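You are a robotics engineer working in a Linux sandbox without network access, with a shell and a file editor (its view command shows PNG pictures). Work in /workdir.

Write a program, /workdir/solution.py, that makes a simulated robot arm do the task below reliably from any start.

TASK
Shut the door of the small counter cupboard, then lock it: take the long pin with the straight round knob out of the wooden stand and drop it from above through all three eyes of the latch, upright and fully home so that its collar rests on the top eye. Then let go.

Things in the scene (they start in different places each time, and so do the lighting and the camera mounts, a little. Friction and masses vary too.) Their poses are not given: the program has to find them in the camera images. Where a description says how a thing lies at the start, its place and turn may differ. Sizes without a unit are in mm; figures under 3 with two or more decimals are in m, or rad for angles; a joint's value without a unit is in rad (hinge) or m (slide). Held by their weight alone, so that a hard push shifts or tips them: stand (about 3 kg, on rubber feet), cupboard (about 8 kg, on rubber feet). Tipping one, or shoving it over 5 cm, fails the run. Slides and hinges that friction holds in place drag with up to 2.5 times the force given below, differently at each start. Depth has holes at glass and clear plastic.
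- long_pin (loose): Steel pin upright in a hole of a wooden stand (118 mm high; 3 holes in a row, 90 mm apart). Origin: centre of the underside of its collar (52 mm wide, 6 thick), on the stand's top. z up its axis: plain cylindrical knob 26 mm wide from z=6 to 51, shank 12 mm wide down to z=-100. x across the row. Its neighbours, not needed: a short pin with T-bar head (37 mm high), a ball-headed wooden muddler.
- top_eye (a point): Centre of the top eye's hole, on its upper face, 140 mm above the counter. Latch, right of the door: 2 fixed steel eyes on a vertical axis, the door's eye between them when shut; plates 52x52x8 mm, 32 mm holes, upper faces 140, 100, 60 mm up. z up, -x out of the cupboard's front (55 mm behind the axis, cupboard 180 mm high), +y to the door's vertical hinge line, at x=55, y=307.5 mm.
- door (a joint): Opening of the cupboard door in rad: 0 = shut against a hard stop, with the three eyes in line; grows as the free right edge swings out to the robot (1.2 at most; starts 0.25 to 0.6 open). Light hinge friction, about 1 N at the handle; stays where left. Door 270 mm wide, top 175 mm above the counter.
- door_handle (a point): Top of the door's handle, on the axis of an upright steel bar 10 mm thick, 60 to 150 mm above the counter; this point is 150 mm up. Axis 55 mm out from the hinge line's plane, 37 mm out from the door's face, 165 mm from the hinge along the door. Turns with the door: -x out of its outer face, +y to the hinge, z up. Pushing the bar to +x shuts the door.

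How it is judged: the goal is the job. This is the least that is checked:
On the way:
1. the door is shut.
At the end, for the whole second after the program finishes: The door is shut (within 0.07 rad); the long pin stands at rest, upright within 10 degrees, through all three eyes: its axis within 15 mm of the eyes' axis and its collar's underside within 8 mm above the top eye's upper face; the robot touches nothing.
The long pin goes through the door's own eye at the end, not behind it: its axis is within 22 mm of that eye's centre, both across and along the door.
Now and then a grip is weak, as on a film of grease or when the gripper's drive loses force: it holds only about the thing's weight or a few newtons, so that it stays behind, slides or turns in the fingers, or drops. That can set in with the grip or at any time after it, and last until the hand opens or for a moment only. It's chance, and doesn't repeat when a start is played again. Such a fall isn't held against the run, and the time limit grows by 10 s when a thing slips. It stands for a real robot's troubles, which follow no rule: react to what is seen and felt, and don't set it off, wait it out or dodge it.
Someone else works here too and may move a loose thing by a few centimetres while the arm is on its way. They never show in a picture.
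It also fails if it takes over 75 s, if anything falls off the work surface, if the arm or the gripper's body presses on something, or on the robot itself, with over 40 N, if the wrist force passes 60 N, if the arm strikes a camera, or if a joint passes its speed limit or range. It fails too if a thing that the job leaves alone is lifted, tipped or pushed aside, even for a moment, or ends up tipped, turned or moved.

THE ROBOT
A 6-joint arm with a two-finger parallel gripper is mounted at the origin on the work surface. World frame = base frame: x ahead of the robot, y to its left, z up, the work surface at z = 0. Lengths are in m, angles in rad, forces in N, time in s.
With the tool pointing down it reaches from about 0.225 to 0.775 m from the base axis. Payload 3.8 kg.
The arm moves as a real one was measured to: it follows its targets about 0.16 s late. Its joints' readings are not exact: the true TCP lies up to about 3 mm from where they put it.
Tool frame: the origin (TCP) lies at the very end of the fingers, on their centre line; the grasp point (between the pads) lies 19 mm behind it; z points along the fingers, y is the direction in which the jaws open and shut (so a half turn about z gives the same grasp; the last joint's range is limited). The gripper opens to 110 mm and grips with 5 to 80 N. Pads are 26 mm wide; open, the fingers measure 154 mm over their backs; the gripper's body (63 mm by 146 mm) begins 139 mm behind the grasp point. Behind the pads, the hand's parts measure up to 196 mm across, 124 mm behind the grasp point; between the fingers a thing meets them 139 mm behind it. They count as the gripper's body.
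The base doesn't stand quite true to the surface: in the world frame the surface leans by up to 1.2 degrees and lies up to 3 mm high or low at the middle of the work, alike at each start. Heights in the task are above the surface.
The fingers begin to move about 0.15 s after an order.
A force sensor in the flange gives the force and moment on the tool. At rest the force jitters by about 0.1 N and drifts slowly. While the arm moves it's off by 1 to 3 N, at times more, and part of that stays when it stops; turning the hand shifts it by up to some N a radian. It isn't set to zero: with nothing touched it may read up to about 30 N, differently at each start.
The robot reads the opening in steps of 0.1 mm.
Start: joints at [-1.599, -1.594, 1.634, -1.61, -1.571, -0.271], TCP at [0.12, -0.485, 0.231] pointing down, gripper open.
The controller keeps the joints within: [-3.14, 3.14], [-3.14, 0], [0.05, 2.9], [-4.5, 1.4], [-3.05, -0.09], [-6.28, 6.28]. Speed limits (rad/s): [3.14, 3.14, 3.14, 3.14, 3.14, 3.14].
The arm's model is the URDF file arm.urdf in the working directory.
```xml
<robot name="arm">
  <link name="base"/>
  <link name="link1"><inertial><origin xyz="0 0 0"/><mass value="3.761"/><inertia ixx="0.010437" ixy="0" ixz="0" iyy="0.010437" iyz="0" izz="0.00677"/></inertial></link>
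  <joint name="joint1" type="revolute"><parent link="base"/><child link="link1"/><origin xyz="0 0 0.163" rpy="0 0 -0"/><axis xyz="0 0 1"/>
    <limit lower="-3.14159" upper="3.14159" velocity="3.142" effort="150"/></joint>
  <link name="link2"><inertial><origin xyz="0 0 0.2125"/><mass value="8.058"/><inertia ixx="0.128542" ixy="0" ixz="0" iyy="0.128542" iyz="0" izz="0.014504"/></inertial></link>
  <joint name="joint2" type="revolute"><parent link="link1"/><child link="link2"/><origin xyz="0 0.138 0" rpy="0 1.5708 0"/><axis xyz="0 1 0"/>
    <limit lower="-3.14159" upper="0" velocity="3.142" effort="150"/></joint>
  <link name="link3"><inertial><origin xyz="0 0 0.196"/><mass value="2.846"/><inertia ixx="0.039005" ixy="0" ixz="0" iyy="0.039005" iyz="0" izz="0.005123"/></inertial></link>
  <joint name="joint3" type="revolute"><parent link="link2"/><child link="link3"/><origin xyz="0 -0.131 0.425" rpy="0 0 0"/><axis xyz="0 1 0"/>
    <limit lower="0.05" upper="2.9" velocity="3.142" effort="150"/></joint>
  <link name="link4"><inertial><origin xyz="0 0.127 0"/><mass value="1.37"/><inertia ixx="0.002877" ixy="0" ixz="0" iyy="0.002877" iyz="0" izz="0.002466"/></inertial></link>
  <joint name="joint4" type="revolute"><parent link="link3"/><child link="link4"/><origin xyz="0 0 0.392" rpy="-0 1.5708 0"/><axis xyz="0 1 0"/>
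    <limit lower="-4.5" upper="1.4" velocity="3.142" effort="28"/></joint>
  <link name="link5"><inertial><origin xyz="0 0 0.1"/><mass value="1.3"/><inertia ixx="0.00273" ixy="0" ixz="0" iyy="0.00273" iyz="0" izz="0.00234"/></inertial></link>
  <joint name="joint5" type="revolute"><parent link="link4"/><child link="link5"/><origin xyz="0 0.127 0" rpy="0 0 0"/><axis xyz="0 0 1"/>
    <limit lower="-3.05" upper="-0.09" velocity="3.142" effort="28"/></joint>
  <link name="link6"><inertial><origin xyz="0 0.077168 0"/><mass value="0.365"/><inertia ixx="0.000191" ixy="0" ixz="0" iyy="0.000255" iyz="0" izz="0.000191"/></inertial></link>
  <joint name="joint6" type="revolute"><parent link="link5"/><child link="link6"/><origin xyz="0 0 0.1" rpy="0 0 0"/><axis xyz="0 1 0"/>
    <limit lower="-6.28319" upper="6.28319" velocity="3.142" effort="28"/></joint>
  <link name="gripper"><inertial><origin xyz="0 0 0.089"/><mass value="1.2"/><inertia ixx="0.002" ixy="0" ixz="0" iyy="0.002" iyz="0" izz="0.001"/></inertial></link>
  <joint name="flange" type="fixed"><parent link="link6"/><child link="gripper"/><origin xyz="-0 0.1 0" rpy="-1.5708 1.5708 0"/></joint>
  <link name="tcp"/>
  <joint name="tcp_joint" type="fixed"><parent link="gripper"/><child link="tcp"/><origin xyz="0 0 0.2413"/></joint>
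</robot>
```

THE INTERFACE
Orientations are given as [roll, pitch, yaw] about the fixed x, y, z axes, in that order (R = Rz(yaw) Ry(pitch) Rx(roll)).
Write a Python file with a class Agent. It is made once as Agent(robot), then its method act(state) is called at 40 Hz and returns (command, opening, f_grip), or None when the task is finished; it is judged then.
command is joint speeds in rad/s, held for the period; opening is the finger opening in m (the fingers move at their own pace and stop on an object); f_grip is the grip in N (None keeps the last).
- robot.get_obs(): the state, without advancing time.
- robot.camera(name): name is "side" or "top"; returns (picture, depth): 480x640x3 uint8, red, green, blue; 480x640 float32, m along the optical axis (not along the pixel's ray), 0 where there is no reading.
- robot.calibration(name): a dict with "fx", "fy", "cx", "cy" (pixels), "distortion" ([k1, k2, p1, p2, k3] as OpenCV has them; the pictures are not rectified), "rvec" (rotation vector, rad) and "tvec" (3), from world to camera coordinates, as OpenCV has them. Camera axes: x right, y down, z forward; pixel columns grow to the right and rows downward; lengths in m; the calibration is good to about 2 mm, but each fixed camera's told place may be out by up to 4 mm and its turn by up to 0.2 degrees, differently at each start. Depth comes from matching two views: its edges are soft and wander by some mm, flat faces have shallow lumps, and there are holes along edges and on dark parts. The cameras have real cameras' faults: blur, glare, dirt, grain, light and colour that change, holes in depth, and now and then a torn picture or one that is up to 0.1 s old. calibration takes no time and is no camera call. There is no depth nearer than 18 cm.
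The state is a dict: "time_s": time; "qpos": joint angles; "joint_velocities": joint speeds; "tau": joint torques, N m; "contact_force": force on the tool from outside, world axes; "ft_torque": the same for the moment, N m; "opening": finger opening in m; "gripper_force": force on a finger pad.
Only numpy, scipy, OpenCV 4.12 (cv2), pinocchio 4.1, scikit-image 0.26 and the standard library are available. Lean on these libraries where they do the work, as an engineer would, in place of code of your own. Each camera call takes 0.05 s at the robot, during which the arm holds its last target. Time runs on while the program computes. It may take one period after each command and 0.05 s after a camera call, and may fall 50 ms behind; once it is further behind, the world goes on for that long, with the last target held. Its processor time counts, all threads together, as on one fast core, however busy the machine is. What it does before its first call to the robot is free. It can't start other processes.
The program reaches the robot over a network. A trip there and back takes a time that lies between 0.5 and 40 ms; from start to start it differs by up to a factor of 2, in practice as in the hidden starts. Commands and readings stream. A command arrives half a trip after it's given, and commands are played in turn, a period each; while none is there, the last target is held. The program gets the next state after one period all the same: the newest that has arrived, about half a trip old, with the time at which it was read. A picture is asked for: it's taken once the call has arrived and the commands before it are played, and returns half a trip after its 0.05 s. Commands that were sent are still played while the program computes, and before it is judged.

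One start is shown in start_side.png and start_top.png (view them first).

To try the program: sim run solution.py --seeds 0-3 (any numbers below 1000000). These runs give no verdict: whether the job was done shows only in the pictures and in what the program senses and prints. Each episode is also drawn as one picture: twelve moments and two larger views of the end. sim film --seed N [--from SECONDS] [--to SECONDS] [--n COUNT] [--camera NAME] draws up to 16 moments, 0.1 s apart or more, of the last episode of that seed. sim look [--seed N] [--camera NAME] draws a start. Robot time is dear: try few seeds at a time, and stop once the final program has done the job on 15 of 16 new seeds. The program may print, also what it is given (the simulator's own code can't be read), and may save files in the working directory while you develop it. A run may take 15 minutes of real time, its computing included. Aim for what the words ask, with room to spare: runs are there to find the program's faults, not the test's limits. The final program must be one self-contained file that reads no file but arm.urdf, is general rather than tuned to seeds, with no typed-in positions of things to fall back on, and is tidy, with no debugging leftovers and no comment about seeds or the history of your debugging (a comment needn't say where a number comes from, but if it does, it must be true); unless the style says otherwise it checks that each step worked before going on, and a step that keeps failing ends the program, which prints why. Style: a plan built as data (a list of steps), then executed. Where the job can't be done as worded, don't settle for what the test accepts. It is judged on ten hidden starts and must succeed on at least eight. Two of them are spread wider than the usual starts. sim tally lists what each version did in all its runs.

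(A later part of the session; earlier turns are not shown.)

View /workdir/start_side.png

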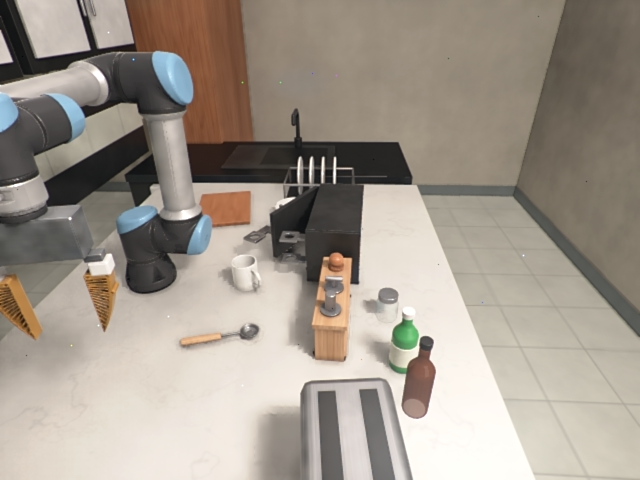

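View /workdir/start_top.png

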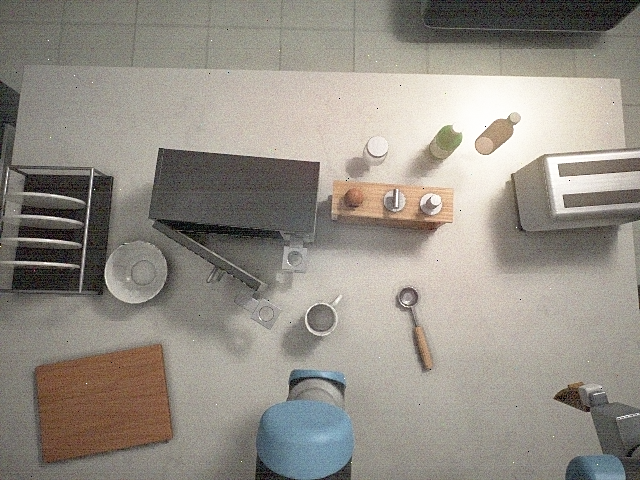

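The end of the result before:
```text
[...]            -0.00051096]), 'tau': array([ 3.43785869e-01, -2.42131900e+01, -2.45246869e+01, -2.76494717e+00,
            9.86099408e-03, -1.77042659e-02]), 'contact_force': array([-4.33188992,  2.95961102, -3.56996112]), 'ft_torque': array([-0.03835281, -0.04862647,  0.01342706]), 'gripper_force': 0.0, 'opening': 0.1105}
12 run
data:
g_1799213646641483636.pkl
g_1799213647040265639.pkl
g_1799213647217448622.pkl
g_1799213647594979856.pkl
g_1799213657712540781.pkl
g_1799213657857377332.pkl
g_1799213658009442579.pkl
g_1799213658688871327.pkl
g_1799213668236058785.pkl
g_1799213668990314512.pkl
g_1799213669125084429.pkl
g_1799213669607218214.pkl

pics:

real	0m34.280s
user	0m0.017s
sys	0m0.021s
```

```bash
cd /workdir; i=0; for f in 647217448622 647594979856 647040265639 646641483636 657857377332 657712540781 658009442579 658688871327 668236058785 668990314512 669125084429 669607218214; do mv data/g_1799213$f.pkl data/s$i.pkl; i=$((i+1)); done; ls data
cat > v.py <<'E'
import pickle,numpy as np,cv2
D=[pickle.load(open(f'data/s{i}.pkl','rb')) for i in range(12)]
for n in ('top','side'):
    ims=[np.median([x[0] for x in d[n]],0).astype(np.uint8)[...,::-1] for d in D]
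    cv2.imwrite(f'pics/all_{n}.png',np.vstack([np.hstack(ims[i:i+3]) for i in range(0,12,3)]))
    c=D[0][n+'_cal'];R=cv2.Rodrigues(c['rvec'])[0];print(-R.T@c['tvec'],R)
E
python3 v.py
```

View /workdir/pics/all_top.png

View /workdir/pics/all_side.png

```text
s0.pkl
s1.pkl
s10.pkl
s11.pkl
s2.pkl
s3.pkl
s4.pkl
s5.pkl
s6.pkl
s7.pkl
s8.pkl
s9.pkl
[0.33041976 0.03449733 1.23282451] [[-0.00584177 -0.99980186  0.01902924]
 [-0.98320531  0.00227148 -0.18248881]
 [ 0.18240943 -0.01977571 -0.98302377]]
[ 0.59467507 -0.93692178  0.7351169 ] [[ 0.99824927  0.05888373  0.00557632]
 [ 0.03691919 -0.5466665  -0.83653614]
 [-0.04620998  0.83527746 -0.54788338]]
```

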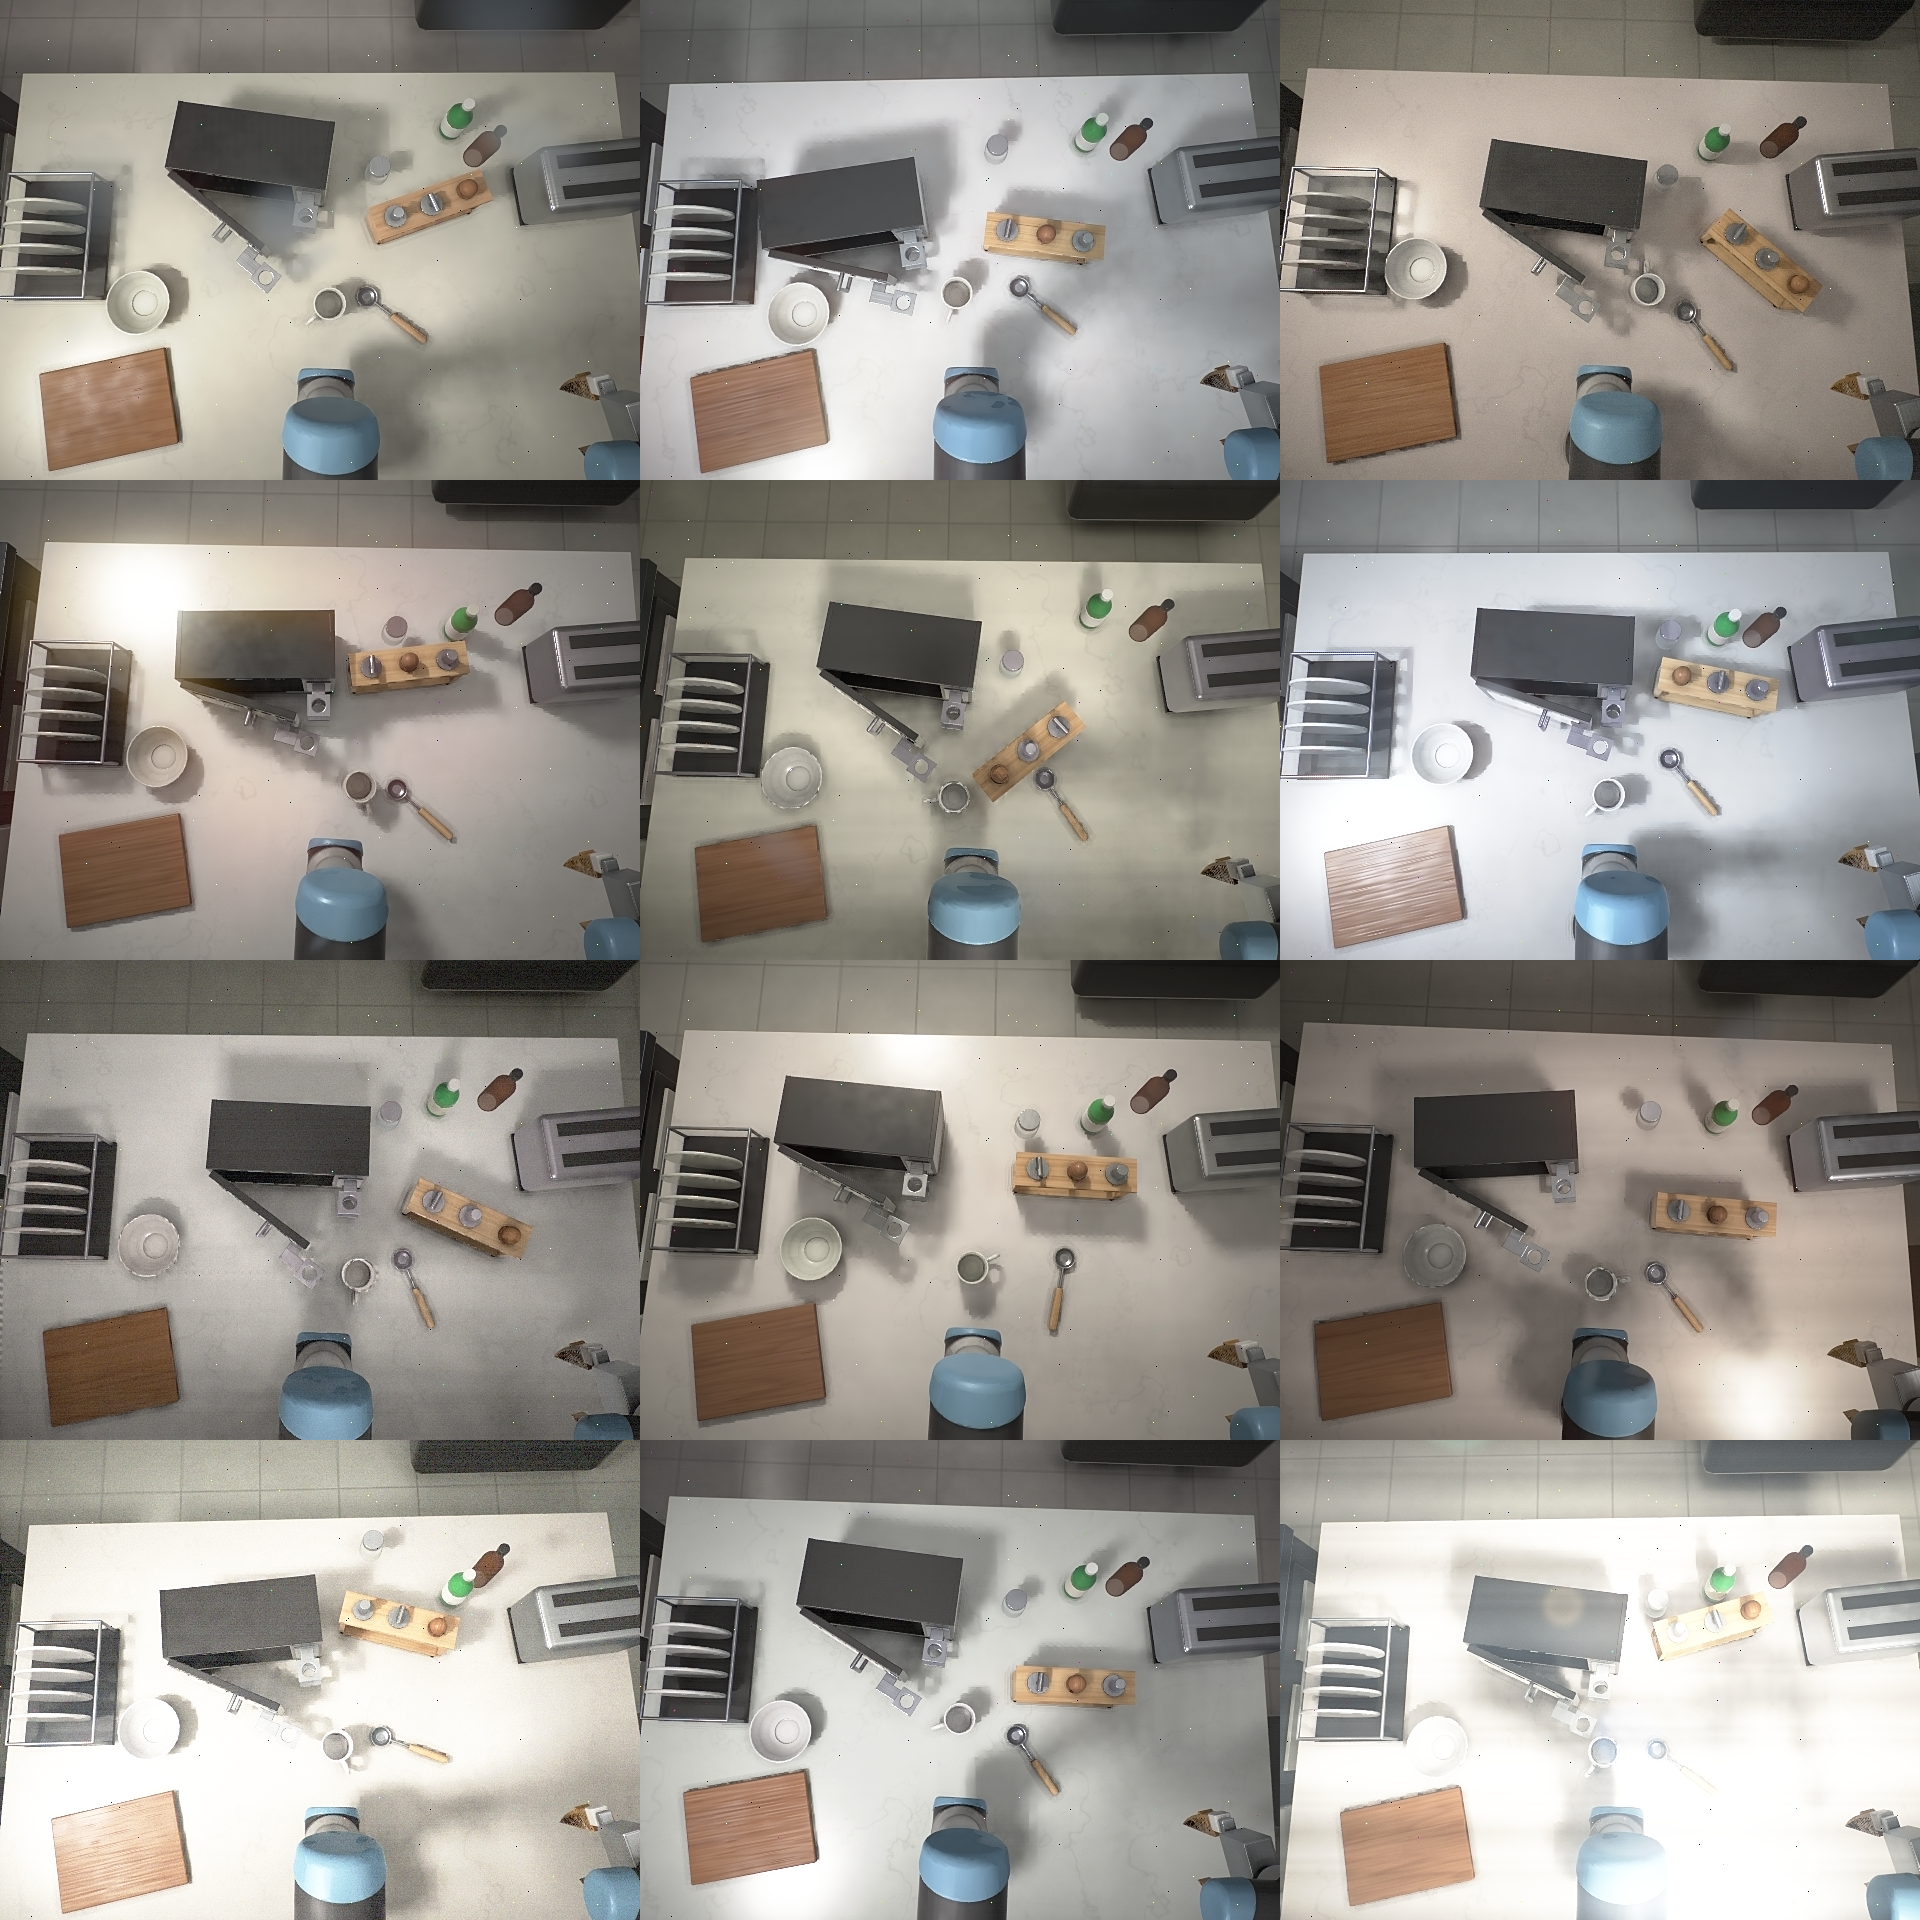

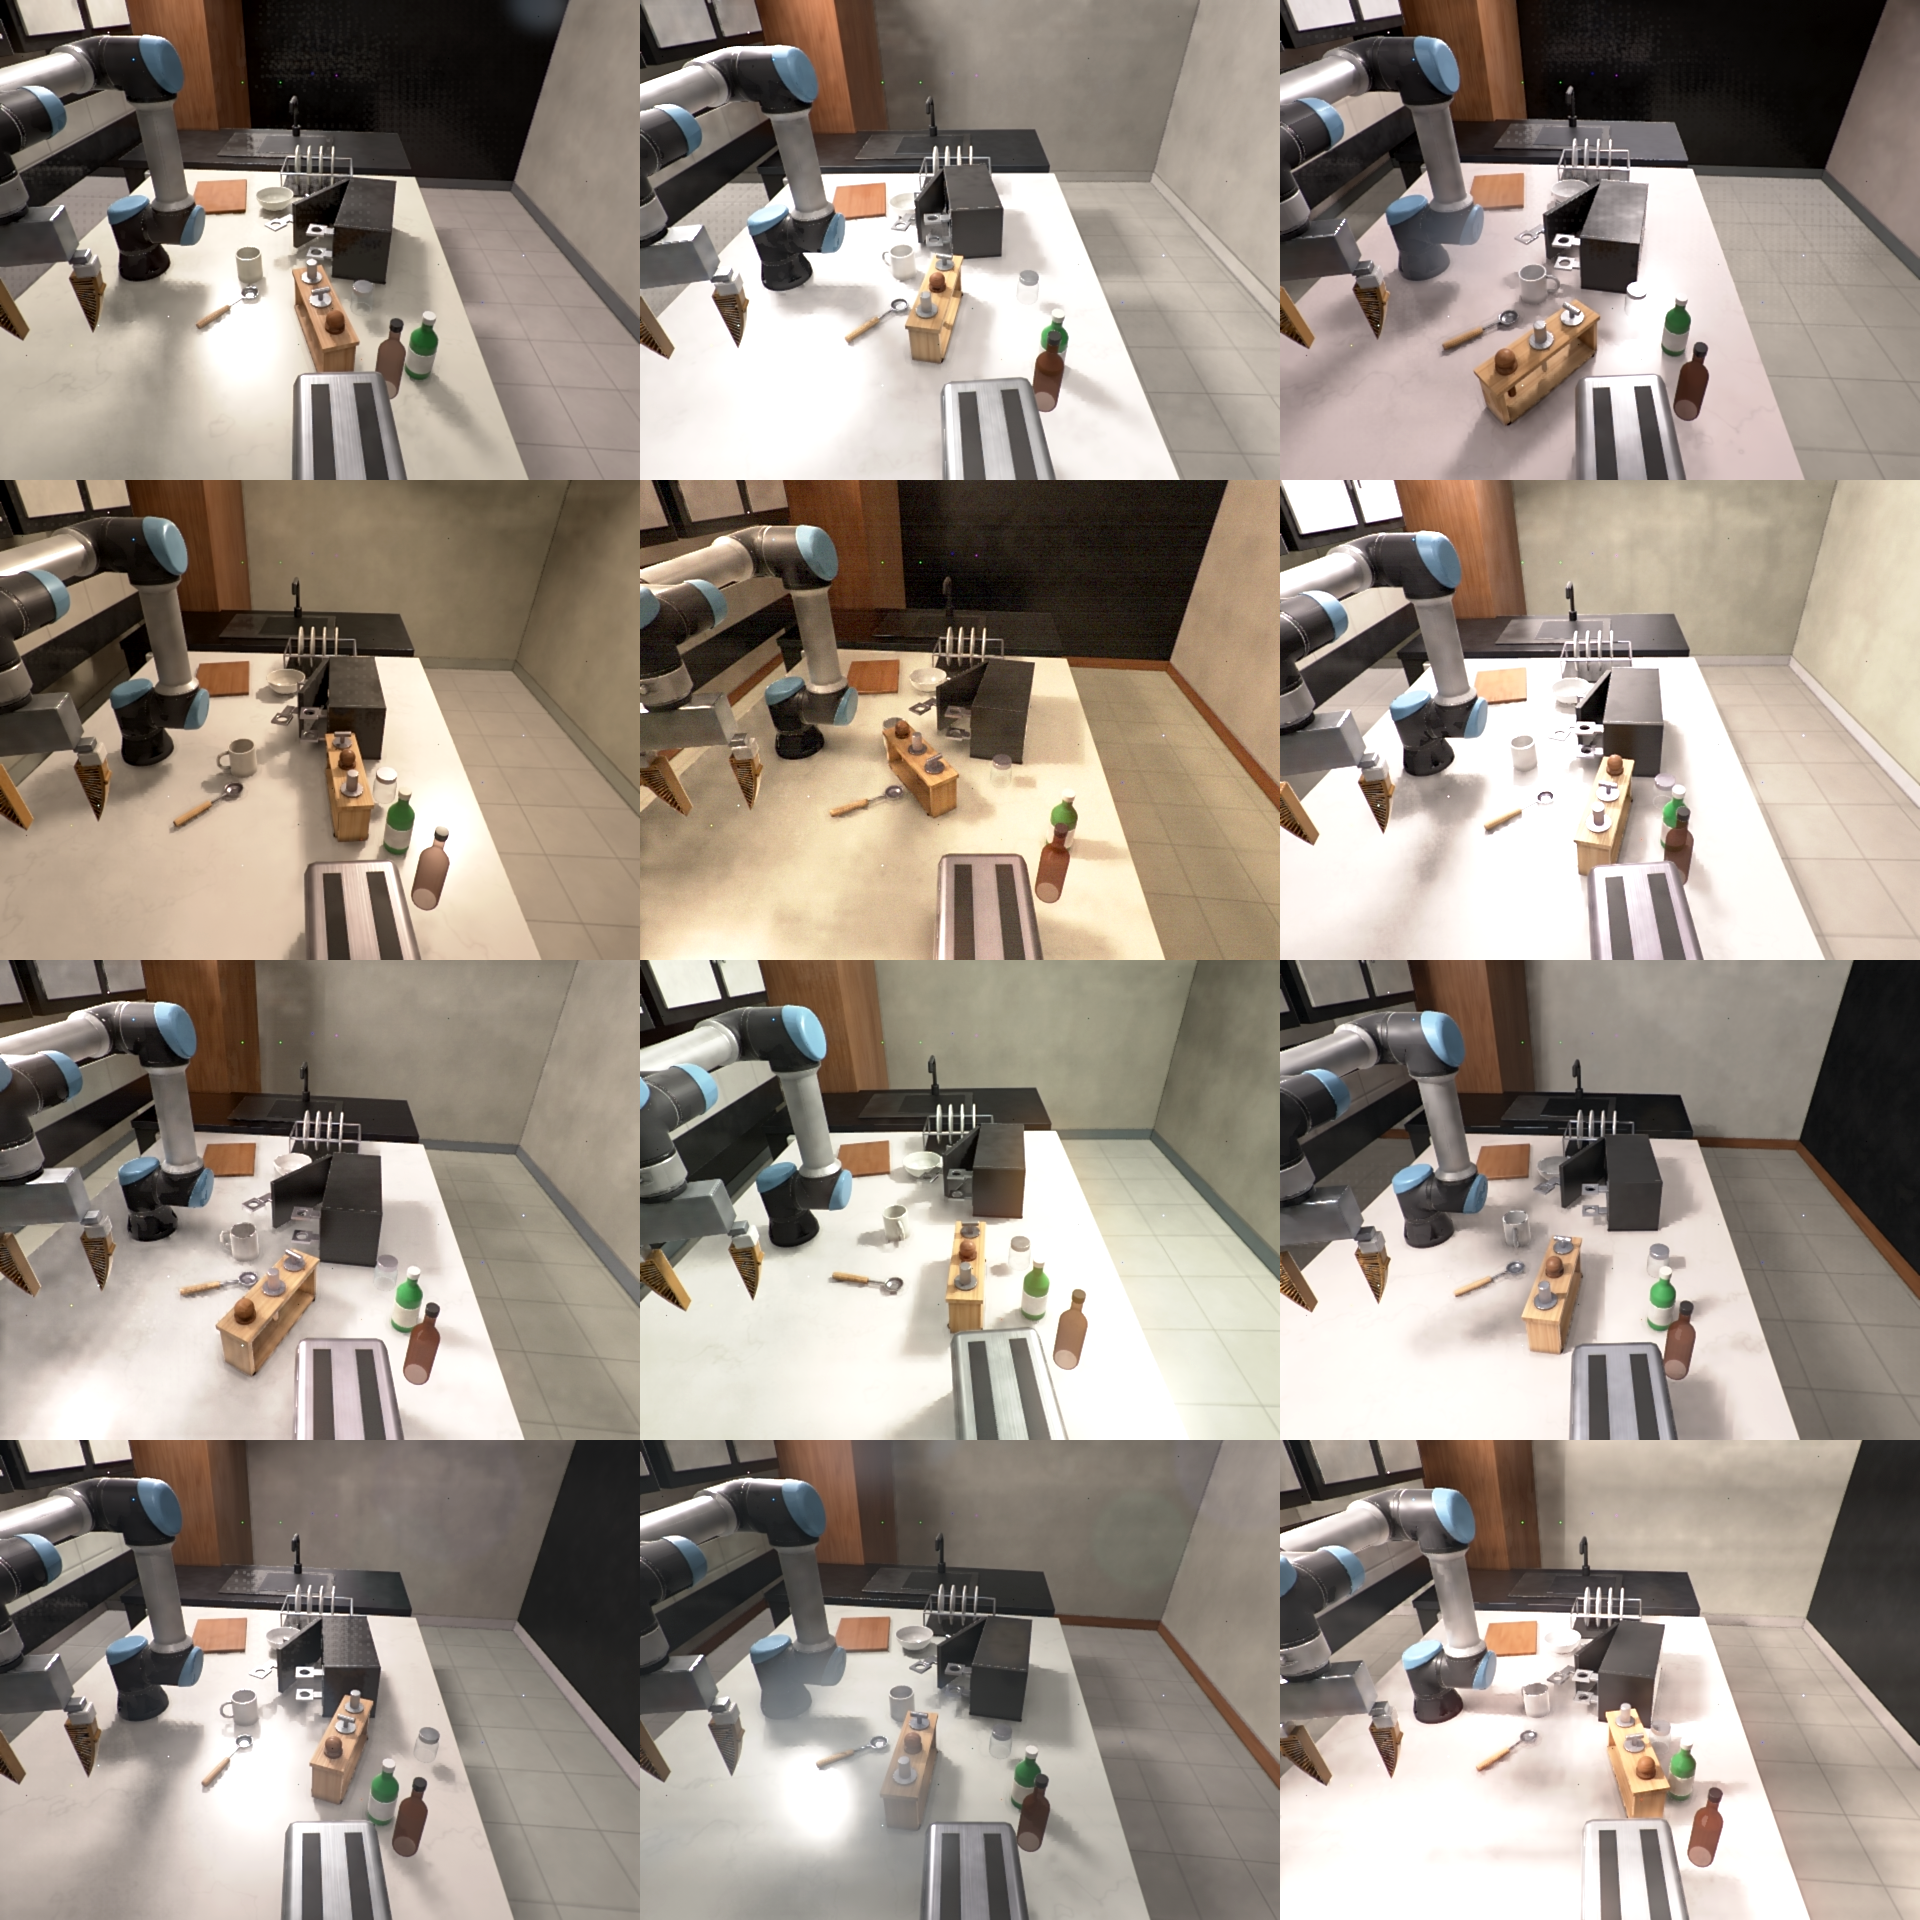

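```bash
cd /workdir; cat > v2.py <<'E'
import pickle,numpy as np,cv2,warnings
warnings.simplefilter('ignore')
D=[pickle.load(open(f'data/s{i}.pkl','rb')) for i in range(12)]
def cloud(d,n):
    c=d[n+'_cal'];R=cv2.Rodrigues(c['rvec'])[0];K=np.array([[c['fx'],0,c['cx']],[0,c['fy'],c['cy']],[0,0,1]])
    z=np.array([x[1] for x in d[n]]);z[z==0]=np.nan;z=np.nanmedian(z,0)
    u,v=np.meshgrid(np.arange(640.),np.arange(480.))
    r=cv2.undistortPoints(np.stack([u,v],-1).reshape(-1,1,2),K,c['distortion']).reshape(480,640,2)
    P=np.dstack([r*z[...,None],z]);return (P-c['tvec'])@R
def plane(P):
    p=P.reshape(-1,3);p=p[(abs(p[:,2])<.03)&(p[:,0]>.15)&(p[:,0]<.8)&(abs(p[:,1])<.5)]
    A=np.c_[p[:,0]-.5,p[:,1],np.ones(len(p))];m=np.ones(len(p),bool)
    for t in(.01,.005,.004): w=np.linalg.lstsq(A[m],p[m,2])[0];m=abs(A@w-p[:,2])<t
    return w,np.std((A@w-p[:,2])[m])
if __name__=='__main__':
  for n,sl in (('top',np.s_[80:340,100:560]),('side',np.s_[150:410,100:560])):
    o=[]
    for d in D:
        P=cloud(d,n);w,s=plane(P);print(n,w.round(4),s.round(4))
        h=P[...,2]-(w[0]*(P[...,0]-.5)+w[1]*P[...,1]+w[2])
        im=cv2.applyColorMap(np.nan_to_num(np.clip(h/.2*255,0,255)).astype(np.uint8),cv2.COLORMAP_TURBO);im[np.isnan(h)]=255
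        o.append(cv2.resize(im[sl],None,fx=2,fy=2,interpolation=0))
    cv2.imwrite(f'pics/h_{n}.png',np.vstack([np.hstack([o[a],o[b]]) for a,b in((0,1),(2,3),(4,8),(9,11))]))
E
python3 v2.py
```

View /workdir/pics/h_top.png

View /workdir/pics/h_side.png

```text
top [-0.0032 -0.016  -0.0021] 0.0017
top [-0.0047 -0.0132  0.0014] 0.0018
top [-0.0004 -0.0172  0.0004] 0.0018
top [-0.0023 -0.019  -0.0013] 0.0018
top [-0.0045 -0.0173  0.0032] 0.0018
top [-0.0021 -0.0164  0.0028] 0.0018
top [-0.0022 -0.0203  0.0003] 0.0018
top [-0.     -0.0177  0.0007] 0.0018
top [-0.0028 -0.0164  0.0045] 0.0018
top [-0.0017 -0.0168 -0.0013] 0.0018
top [-0.0038 -0.0143  0.0051] 0.0018
top [-0.0052 -0.0176 -0.0026] 0.0018
side [-0.0058 -0.0149  0.0011] 0.0015
side [-0.0046 -0.0161 -0.0027] 0.0015
side [ 0.0018 -0.0167 -0.0006] 0.0017
side [-0.0018 -0.0208 -0.0013] 0.0016
side [-0.0044 -0.0136 -0.0011] 0.0016
side [-0.001  -0.0146  0.0043] 0.0016
side [-0.0008 -0.0171  0.0025] 0.0016
side [-0.0032 -0.0152  0.0029] 0.0016
side [-0.0044 -0.0194 -0.0017] 0.0016
side [-0.0046 -0.0132 -0.001 ] 0.0016
side [-0.0052 -0.0131  0.0057] 0.0016
side [-0.0036 -0.0158  0.006 ] 0.0016
```

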